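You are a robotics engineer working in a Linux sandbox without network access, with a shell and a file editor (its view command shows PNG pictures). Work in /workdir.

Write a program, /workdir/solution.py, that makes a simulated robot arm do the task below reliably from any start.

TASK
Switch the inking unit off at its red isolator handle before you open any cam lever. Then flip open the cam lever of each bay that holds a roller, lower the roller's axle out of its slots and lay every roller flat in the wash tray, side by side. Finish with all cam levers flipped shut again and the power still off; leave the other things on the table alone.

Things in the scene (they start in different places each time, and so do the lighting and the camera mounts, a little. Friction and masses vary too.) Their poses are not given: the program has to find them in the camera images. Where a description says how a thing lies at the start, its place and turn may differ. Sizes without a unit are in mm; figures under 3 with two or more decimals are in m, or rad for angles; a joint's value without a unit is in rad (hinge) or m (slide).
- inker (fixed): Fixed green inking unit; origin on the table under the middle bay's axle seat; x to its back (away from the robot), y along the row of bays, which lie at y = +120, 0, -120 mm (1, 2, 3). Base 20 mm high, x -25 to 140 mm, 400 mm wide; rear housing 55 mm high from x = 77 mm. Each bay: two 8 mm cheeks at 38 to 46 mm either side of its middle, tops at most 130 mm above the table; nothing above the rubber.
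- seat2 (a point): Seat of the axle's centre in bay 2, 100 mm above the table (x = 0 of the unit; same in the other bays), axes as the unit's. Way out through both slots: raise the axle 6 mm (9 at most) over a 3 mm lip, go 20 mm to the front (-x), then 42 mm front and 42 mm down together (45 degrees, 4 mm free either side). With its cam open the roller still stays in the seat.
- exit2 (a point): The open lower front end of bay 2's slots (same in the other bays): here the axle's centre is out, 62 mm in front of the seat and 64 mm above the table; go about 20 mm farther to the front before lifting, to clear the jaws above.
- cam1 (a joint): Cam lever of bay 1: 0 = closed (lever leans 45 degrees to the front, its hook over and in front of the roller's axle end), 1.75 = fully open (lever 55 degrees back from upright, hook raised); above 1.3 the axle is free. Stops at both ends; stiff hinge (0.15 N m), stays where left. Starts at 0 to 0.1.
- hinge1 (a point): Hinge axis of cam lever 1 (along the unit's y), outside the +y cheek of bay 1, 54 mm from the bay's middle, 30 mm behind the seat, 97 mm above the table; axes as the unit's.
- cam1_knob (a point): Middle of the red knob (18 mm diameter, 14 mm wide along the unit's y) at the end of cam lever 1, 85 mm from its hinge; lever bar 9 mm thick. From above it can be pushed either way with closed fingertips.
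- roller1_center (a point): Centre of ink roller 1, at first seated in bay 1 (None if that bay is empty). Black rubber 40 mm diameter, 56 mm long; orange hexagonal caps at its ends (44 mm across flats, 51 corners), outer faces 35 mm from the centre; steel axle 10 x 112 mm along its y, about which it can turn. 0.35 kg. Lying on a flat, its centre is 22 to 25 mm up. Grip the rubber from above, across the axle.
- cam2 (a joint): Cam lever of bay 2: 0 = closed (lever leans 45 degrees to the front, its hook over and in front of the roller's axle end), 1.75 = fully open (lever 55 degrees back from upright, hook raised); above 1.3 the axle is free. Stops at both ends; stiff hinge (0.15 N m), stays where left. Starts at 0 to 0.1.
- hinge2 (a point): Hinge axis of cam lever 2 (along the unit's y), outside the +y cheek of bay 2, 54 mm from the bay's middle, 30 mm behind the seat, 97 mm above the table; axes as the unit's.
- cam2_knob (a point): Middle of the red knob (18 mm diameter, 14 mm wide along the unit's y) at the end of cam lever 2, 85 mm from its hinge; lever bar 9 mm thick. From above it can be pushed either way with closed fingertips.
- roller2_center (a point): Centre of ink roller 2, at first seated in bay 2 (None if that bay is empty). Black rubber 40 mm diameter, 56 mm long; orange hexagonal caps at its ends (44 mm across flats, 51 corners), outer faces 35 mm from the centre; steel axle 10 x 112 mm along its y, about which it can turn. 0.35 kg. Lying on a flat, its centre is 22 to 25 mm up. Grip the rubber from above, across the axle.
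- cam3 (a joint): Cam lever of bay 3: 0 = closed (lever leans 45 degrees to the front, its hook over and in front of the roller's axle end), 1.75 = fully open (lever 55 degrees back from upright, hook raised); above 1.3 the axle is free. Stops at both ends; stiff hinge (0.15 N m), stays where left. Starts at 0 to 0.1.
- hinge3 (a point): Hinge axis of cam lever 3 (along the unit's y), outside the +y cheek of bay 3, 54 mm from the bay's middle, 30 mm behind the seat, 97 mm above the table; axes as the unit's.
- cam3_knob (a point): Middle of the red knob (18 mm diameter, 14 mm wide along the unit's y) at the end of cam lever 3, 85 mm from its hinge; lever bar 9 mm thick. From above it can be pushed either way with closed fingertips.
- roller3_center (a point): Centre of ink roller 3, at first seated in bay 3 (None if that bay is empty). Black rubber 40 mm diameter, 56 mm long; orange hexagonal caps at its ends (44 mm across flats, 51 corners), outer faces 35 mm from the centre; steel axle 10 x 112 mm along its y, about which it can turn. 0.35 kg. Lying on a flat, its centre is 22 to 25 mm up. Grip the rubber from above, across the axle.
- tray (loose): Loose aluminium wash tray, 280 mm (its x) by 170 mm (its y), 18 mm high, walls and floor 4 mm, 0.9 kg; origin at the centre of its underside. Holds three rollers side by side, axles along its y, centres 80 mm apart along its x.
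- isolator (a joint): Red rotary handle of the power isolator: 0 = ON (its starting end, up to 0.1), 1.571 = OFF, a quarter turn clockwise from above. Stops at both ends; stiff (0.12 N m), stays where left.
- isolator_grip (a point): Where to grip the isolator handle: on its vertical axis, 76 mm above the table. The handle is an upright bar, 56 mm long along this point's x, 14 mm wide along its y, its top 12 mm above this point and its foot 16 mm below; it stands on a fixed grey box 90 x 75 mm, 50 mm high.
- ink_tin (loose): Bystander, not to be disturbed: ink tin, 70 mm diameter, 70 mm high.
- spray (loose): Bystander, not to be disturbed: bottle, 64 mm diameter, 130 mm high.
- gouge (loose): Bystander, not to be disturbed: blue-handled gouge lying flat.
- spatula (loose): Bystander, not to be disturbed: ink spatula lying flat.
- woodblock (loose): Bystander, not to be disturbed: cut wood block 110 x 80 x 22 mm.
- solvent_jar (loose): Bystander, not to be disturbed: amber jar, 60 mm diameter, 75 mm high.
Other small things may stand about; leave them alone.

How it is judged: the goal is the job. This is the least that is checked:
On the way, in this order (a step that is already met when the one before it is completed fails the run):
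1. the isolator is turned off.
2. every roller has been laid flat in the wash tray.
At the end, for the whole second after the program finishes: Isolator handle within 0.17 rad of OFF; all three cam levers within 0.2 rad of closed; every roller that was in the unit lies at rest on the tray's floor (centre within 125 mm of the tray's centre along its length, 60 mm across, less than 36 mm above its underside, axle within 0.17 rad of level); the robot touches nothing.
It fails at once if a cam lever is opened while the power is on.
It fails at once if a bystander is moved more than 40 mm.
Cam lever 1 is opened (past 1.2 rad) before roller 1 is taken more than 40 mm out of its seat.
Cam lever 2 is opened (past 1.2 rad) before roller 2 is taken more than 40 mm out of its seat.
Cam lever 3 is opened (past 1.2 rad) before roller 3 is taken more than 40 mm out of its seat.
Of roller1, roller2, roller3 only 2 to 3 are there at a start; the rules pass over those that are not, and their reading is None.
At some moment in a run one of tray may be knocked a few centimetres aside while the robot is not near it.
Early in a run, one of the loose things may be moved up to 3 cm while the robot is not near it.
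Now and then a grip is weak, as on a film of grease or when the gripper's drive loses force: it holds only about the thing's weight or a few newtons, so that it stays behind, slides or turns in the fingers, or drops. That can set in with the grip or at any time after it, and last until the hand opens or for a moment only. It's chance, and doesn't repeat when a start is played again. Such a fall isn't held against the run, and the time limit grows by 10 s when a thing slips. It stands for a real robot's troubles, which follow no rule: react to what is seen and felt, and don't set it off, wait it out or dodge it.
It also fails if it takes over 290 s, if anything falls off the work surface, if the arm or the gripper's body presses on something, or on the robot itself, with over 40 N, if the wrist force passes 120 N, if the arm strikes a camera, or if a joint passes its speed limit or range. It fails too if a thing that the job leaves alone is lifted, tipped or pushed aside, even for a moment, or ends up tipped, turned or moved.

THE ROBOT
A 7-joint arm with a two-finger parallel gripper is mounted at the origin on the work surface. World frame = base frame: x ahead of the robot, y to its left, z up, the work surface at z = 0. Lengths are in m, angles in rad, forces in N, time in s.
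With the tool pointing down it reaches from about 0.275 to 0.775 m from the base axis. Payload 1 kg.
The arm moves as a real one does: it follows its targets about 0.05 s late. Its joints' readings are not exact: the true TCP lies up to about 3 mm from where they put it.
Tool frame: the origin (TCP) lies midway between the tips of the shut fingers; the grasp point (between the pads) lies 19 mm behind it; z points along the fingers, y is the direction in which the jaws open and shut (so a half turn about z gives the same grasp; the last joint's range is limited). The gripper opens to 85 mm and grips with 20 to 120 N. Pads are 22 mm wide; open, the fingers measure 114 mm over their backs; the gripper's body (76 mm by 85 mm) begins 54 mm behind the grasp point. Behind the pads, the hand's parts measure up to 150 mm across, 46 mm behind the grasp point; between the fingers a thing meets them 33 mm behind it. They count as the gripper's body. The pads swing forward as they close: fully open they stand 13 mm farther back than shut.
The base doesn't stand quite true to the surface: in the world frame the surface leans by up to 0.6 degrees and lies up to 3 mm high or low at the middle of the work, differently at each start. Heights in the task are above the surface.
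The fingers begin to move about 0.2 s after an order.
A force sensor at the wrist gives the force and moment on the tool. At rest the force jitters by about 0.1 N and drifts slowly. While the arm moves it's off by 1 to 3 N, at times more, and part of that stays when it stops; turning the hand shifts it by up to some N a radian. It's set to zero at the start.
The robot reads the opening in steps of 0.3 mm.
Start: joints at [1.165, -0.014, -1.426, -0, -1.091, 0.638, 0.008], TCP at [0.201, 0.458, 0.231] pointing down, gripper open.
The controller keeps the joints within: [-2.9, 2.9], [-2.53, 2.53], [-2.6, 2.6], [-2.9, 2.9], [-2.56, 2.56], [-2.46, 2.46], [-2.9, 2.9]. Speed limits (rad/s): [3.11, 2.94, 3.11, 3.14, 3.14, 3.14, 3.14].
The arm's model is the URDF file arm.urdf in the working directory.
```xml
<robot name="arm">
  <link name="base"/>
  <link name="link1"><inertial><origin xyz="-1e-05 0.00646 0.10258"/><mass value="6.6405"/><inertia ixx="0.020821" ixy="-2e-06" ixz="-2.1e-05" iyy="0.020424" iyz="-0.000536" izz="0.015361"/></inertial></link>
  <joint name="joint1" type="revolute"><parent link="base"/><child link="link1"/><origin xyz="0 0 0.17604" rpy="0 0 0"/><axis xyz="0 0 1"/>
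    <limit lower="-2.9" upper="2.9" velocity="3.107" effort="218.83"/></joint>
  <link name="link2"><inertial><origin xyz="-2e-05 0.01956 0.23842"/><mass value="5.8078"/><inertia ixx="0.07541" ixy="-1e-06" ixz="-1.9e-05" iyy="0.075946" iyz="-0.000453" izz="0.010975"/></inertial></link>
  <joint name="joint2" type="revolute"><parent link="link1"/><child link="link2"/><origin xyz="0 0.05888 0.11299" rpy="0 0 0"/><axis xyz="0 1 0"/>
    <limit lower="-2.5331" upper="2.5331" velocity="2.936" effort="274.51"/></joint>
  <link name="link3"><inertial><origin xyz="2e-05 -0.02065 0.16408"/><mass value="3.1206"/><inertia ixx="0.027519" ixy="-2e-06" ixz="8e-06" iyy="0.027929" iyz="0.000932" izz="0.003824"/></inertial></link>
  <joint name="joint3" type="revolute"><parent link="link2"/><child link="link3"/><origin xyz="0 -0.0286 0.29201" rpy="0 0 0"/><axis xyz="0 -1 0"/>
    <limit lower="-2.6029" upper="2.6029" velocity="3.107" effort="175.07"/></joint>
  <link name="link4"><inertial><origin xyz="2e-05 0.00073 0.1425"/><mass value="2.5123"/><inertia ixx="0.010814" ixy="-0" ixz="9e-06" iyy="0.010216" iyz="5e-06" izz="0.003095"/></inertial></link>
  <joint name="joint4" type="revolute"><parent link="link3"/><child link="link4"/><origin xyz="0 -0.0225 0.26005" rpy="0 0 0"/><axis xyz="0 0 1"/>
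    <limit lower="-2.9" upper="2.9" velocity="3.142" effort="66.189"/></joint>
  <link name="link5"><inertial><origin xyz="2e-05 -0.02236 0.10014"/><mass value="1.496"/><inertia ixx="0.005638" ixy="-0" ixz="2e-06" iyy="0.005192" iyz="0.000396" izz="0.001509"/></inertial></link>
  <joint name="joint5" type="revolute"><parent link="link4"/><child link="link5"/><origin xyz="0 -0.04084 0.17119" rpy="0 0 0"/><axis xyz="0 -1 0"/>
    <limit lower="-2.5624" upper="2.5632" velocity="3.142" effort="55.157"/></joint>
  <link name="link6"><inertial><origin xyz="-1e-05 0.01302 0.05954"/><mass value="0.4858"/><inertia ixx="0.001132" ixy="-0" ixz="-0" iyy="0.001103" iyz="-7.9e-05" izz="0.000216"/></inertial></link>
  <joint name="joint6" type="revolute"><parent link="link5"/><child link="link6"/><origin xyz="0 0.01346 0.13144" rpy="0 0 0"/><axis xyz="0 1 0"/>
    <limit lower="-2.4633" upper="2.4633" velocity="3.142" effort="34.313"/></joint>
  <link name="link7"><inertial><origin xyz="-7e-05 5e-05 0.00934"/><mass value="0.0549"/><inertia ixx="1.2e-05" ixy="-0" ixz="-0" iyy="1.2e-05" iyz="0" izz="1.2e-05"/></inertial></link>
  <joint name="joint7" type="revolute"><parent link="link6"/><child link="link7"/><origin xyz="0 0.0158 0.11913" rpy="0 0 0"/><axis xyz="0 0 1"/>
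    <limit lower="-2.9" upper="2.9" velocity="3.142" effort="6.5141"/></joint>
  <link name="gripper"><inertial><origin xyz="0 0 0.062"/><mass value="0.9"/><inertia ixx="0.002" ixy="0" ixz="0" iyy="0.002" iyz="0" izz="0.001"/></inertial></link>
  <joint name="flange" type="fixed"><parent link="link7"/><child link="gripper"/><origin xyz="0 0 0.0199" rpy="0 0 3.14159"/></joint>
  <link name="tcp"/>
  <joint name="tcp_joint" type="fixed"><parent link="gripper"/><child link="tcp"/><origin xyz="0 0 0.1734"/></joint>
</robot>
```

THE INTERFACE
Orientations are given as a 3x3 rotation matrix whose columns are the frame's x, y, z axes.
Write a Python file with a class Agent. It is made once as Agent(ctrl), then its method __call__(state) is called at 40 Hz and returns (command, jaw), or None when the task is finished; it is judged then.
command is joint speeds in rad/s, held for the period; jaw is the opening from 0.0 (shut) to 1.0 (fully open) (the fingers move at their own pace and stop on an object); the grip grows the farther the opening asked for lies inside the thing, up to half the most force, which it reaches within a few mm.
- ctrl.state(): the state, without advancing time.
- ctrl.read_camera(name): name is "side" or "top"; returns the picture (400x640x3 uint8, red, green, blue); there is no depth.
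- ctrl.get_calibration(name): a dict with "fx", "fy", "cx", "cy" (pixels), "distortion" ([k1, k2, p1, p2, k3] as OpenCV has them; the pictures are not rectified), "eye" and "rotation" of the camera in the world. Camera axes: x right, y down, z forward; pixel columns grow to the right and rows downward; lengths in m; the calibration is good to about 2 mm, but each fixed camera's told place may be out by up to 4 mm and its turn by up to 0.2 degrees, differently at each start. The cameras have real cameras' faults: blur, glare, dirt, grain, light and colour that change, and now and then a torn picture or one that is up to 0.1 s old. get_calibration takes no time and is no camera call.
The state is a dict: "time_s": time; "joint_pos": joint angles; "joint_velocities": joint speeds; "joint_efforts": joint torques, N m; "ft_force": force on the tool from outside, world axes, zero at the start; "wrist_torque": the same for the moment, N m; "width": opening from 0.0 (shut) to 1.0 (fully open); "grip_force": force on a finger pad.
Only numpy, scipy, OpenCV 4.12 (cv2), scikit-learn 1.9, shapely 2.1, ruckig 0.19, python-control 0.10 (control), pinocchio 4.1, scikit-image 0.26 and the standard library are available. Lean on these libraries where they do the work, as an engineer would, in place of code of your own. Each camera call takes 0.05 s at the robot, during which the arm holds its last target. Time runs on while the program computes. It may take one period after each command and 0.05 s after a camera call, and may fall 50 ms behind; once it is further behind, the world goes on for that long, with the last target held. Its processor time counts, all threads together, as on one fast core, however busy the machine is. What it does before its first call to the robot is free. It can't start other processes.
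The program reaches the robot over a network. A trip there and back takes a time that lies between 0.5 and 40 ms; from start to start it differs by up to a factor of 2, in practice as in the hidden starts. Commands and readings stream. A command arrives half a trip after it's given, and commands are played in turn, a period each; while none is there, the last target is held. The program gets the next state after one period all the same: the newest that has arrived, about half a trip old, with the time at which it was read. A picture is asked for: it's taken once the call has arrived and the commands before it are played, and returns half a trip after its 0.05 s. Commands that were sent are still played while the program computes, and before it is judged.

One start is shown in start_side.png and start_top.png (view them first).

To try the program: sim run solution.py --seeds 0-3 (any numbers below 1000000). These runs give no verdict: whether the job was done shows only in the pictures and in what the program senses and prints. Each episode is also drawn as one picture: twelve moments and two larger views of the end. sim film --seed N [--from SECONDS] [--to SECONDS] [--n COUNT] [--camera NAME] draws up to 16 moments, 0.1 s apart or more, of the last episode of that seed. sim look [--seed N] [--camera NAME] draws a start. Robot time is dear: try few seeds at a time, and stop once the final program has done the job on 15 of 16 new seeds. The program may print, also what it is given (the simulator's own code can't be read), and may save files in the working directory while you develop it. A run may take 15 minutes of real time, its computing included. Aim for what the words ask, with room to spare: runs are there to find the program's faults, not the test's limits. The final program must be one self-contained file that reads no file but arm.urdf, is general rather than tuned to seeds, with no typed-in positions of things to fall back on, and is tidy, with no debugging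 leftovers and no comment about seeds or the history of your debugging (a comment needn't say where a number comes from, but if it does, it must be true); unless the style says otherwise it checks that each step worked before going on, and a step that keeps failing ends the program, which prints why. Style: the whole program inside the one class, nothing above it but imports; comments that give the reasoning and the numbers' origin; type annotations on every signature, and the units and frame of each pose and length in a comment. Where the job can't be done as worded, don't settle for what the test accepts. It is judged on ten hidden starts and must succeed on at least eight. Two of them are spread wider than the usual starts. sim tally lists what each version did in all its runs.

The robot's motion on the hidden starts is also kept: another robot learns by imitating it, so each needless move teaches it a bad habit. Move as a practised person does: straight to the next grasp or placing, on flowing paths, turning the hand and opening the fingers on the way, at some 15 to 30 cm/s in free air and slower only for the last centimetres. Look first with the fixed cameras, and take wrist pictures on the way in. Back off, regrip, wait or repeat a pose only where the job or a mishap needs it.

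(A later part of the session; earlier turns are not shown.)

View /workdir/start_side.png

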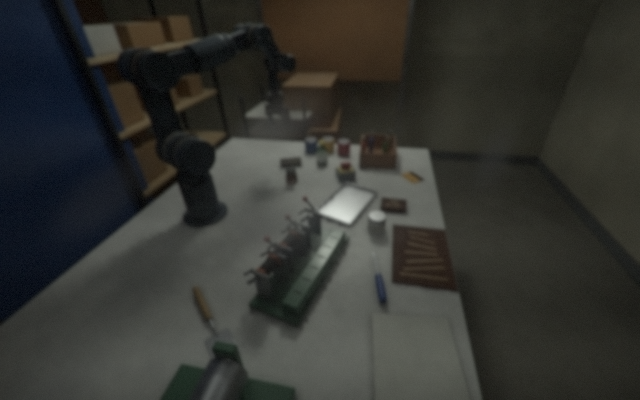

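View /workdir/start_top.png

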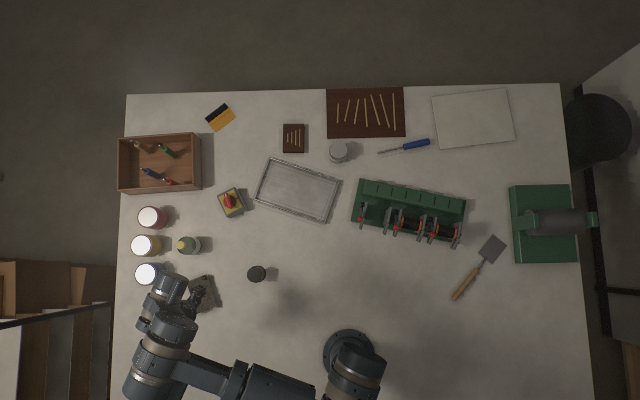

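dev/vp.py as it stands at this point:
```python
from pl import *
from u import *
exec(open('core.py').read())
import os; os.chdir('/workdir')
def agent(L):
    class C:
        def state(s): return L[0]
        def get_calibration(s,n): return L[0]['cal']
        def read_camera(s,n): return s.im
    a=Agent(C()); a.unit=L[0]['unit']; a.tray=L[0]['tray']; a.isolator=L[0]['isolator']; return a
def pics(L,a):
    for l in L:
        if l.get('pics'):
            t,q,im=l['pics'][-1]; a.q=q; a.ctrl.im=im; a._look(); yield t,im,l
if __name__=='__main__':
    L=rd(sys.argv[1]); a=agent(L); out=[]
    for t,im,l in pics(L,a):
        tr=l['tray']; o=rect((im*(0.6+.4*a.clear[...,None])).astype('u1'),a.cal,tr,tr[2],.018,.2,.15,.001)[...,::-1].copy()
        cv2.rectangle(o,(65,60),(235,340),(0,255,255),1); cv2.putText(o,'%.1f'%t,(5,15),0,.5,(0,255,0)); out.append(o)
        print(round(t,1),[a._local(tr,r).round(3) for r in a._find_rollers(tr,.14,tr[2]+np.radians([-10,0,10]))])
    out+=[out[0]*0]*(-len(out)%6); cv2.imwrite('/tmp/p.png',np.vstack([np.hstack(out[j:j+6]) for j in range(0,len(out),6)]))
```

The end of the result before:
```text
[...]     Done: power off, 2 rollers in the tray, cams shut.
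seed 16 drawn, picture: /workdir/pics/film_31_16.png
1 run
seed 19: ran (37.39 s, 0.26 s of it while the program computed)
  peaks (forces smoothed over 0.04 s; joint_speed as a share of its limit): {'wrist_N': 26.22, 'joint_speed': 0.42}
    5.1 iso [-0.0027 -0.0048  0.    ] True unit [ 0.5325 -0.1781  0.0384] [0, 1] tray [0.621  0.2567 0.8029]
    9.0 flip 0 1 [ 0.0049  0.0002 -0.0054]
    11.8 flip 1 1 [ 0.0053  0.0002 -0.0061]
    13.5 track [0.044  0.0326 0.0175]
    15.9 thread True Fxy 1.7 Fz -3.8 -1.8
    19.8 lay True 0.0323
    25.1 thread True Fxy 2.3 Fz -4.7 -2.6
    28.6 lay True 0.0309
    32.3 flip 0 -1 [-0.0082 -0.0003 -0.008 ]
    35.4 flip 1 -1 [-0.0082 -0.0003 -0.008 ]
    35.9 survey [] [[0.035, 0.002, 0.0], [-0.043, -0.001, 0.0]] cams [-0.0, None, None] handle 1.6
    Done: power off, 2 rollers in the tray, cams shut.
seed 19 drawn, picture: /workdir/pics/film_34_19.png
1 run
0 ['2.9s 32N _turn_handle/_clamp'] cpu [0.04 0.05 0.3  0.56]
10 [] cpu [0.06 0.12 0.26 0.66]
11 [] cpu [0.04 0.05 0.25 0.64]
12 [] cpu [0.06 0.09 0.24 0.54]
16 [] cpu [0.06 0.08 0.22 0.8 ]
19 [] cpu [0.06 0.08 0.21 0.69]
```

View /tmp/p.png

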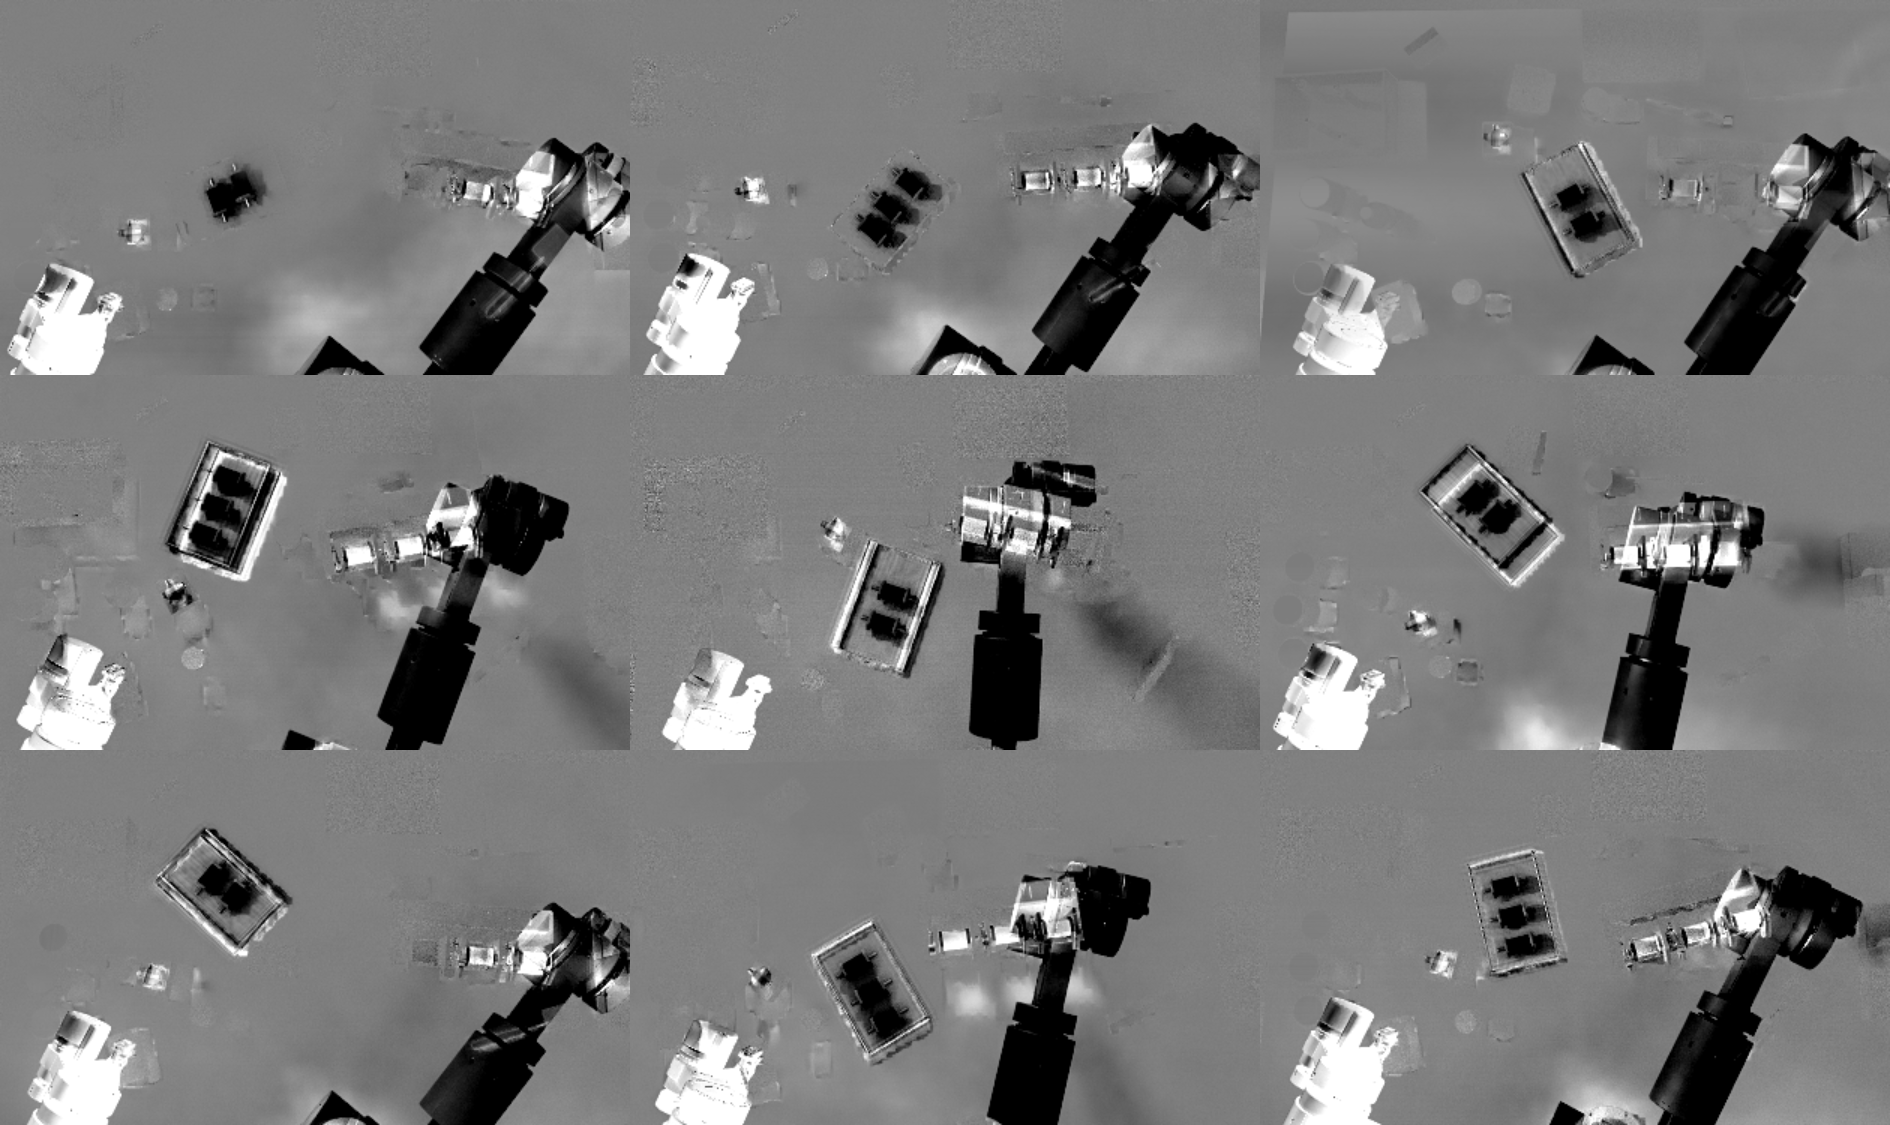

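```bash
cd /workdir/dev; python pl.py 10 36 47; cp /tmp/p.png /tmp/p1.png; python pl.py 0 25 34
```

View /tmp/p1.png

View /tmp/p.png

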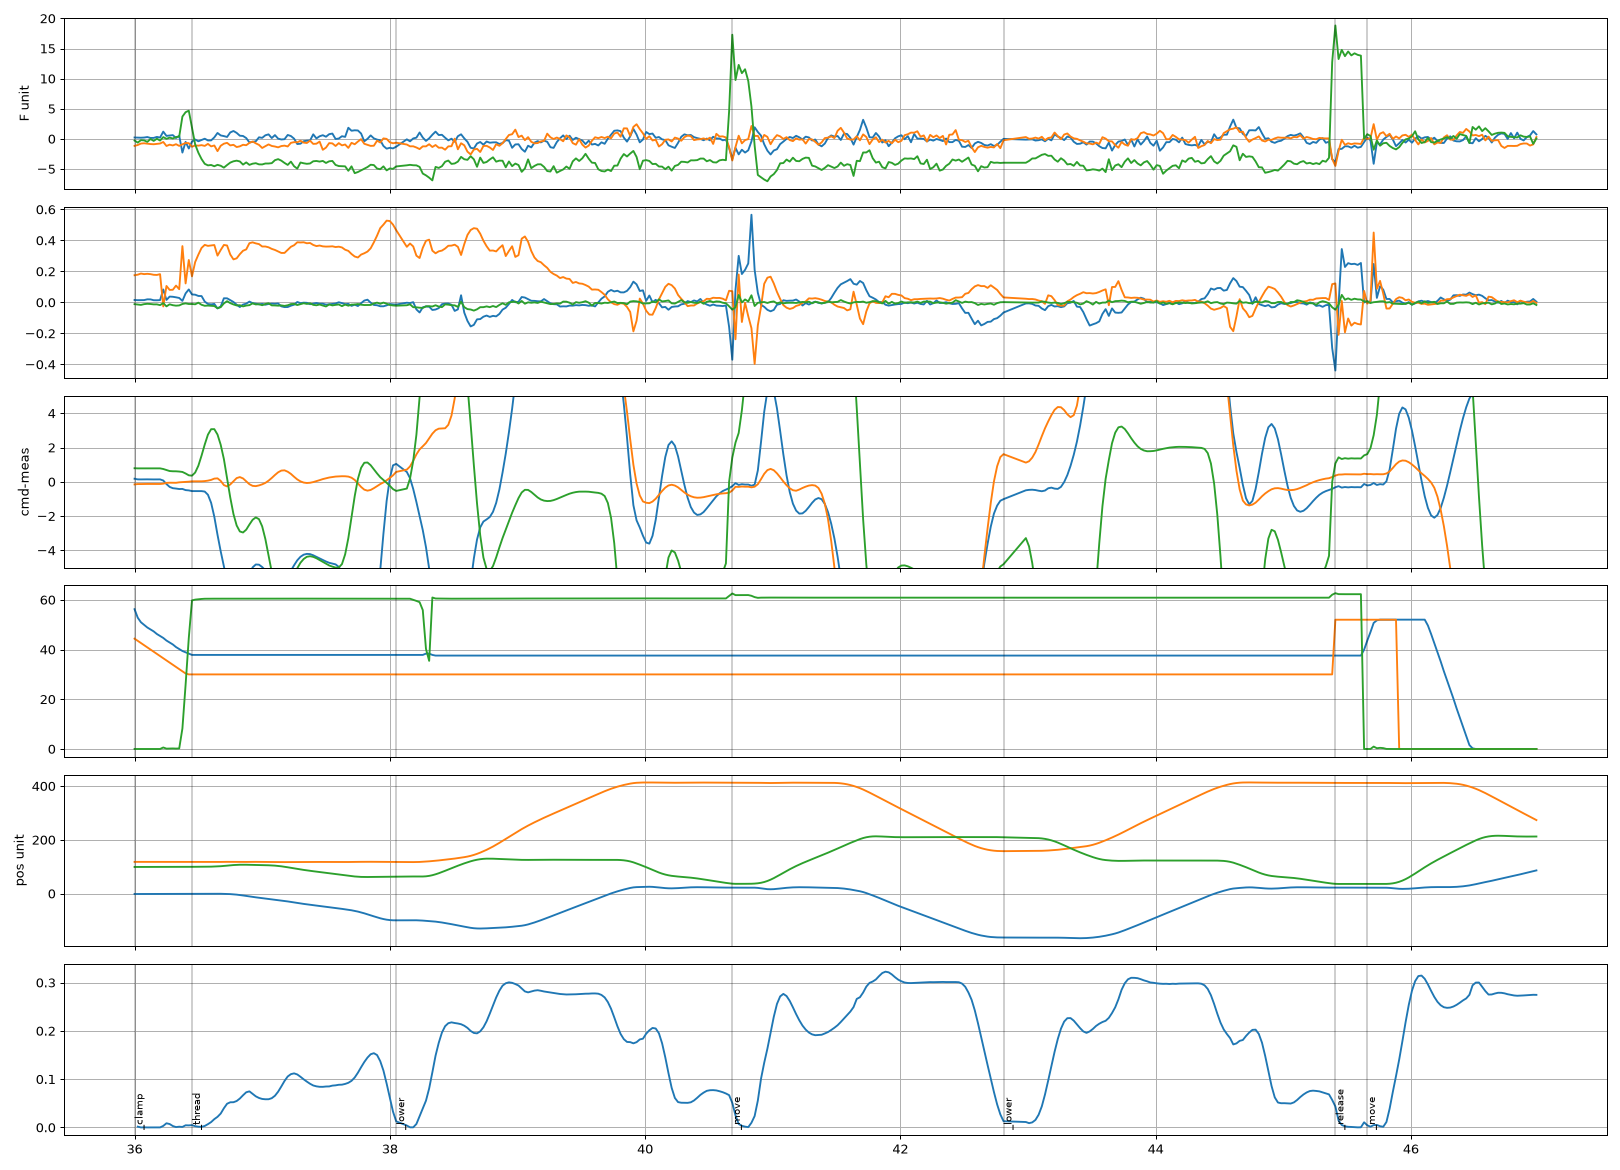

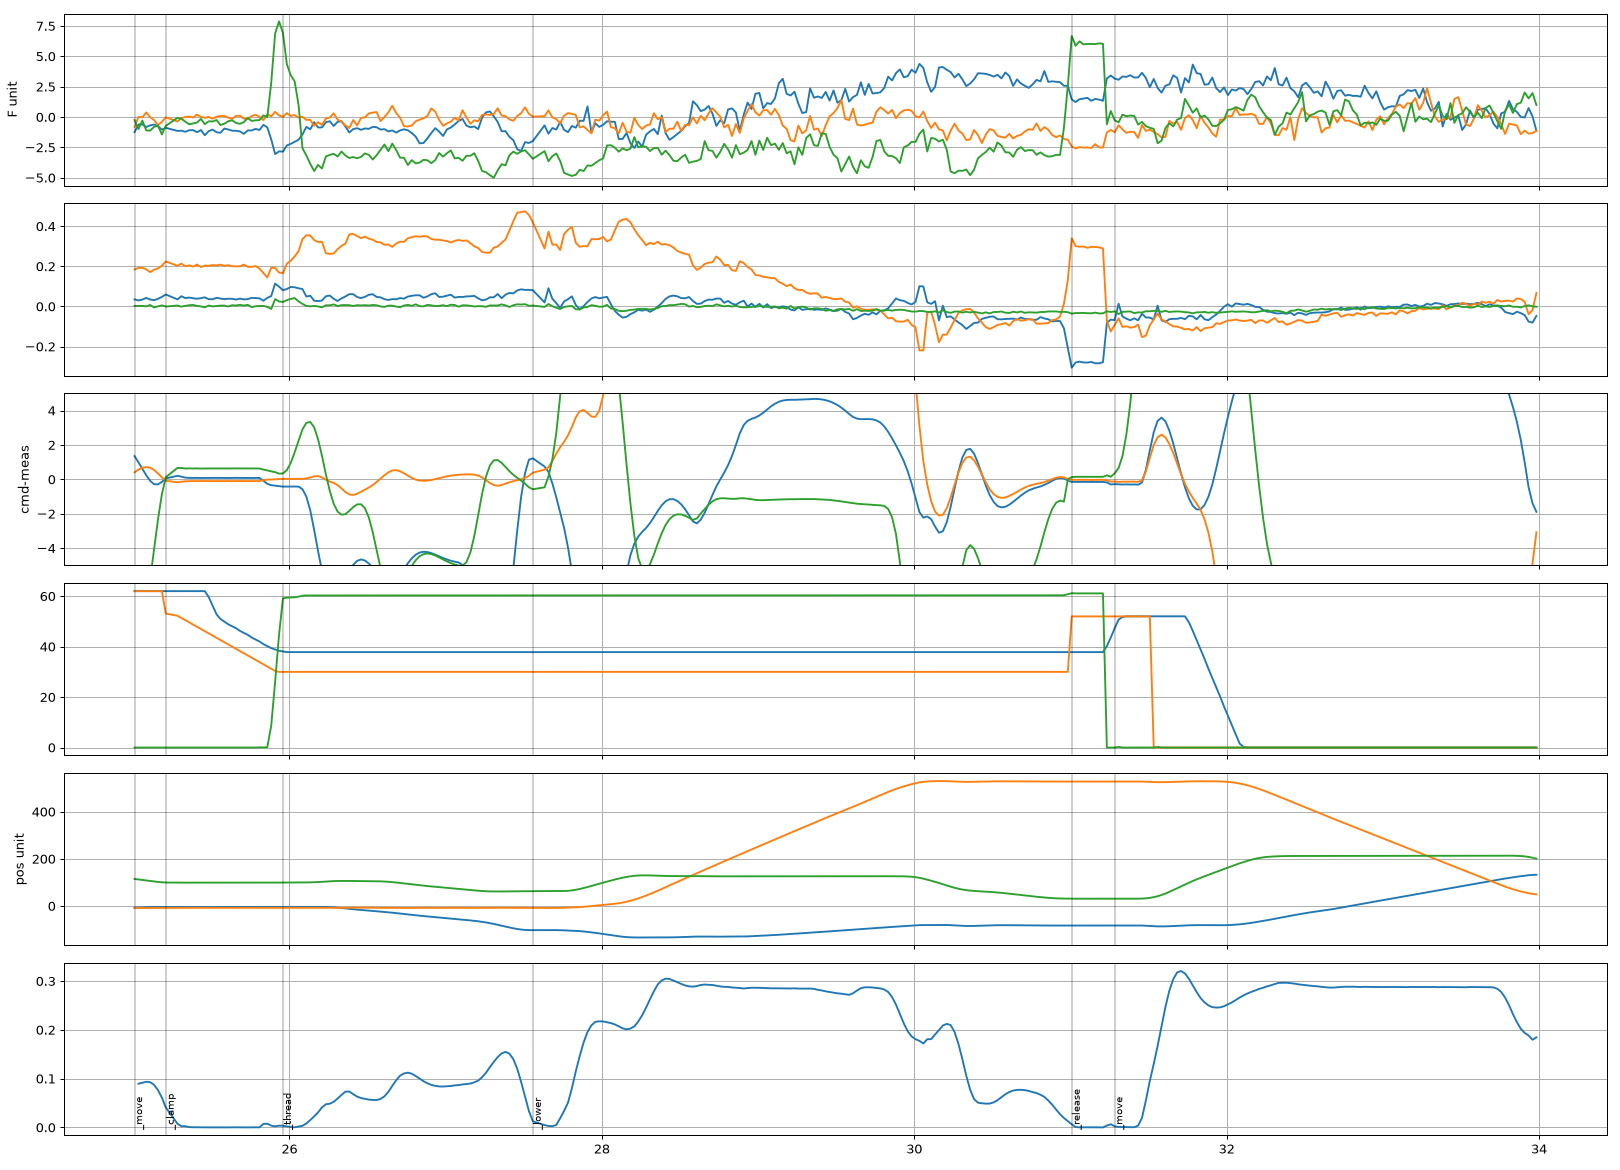

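```bash
cd /workdir/dev; python vp.py 0; python - <<'E'
from vp import *
L=rd(0); a=agent(L)
for i,l in enumerate(L):
    if l['ph'].endswith('_lay/_release') and not L[i-1]['ph'].endswith('_release'): print(l['time_s'],a._local(a.tray,l['pose'][:3]-l['shift']),l['pose'][3]-a.tray[2],l['q'])
E
```

View /tmp/p.png

```text
0.0 []
8.8 []
14.8 []
17.2 []
25.2 [array([0.03 , 0.003])]
27.6 [array([0.03 , 0.003])]
39.4 [array([0.03 , 0.003]), array([-0.034, -0.012])]
21.3083 [ 3.80000000e-02 -1.38777878e-17] -3.1415926535897936 [ 5.58798883e-01  3.36233772e-01 -1.51176455e+00 -4.58443498e-17
 -8.51665382e-01  4.41928949e-01  2.09735686e-01]
31.0083 [-3.80000000e-02 -5.20417043e-18] -3.141592653589793 [ 4.24441327e-01  3.09767965e-01 -1.54450941e+00 -2.68967394e-17
 -8.61309276e-01  4.26006001e-01  7.53781298e-02]
```

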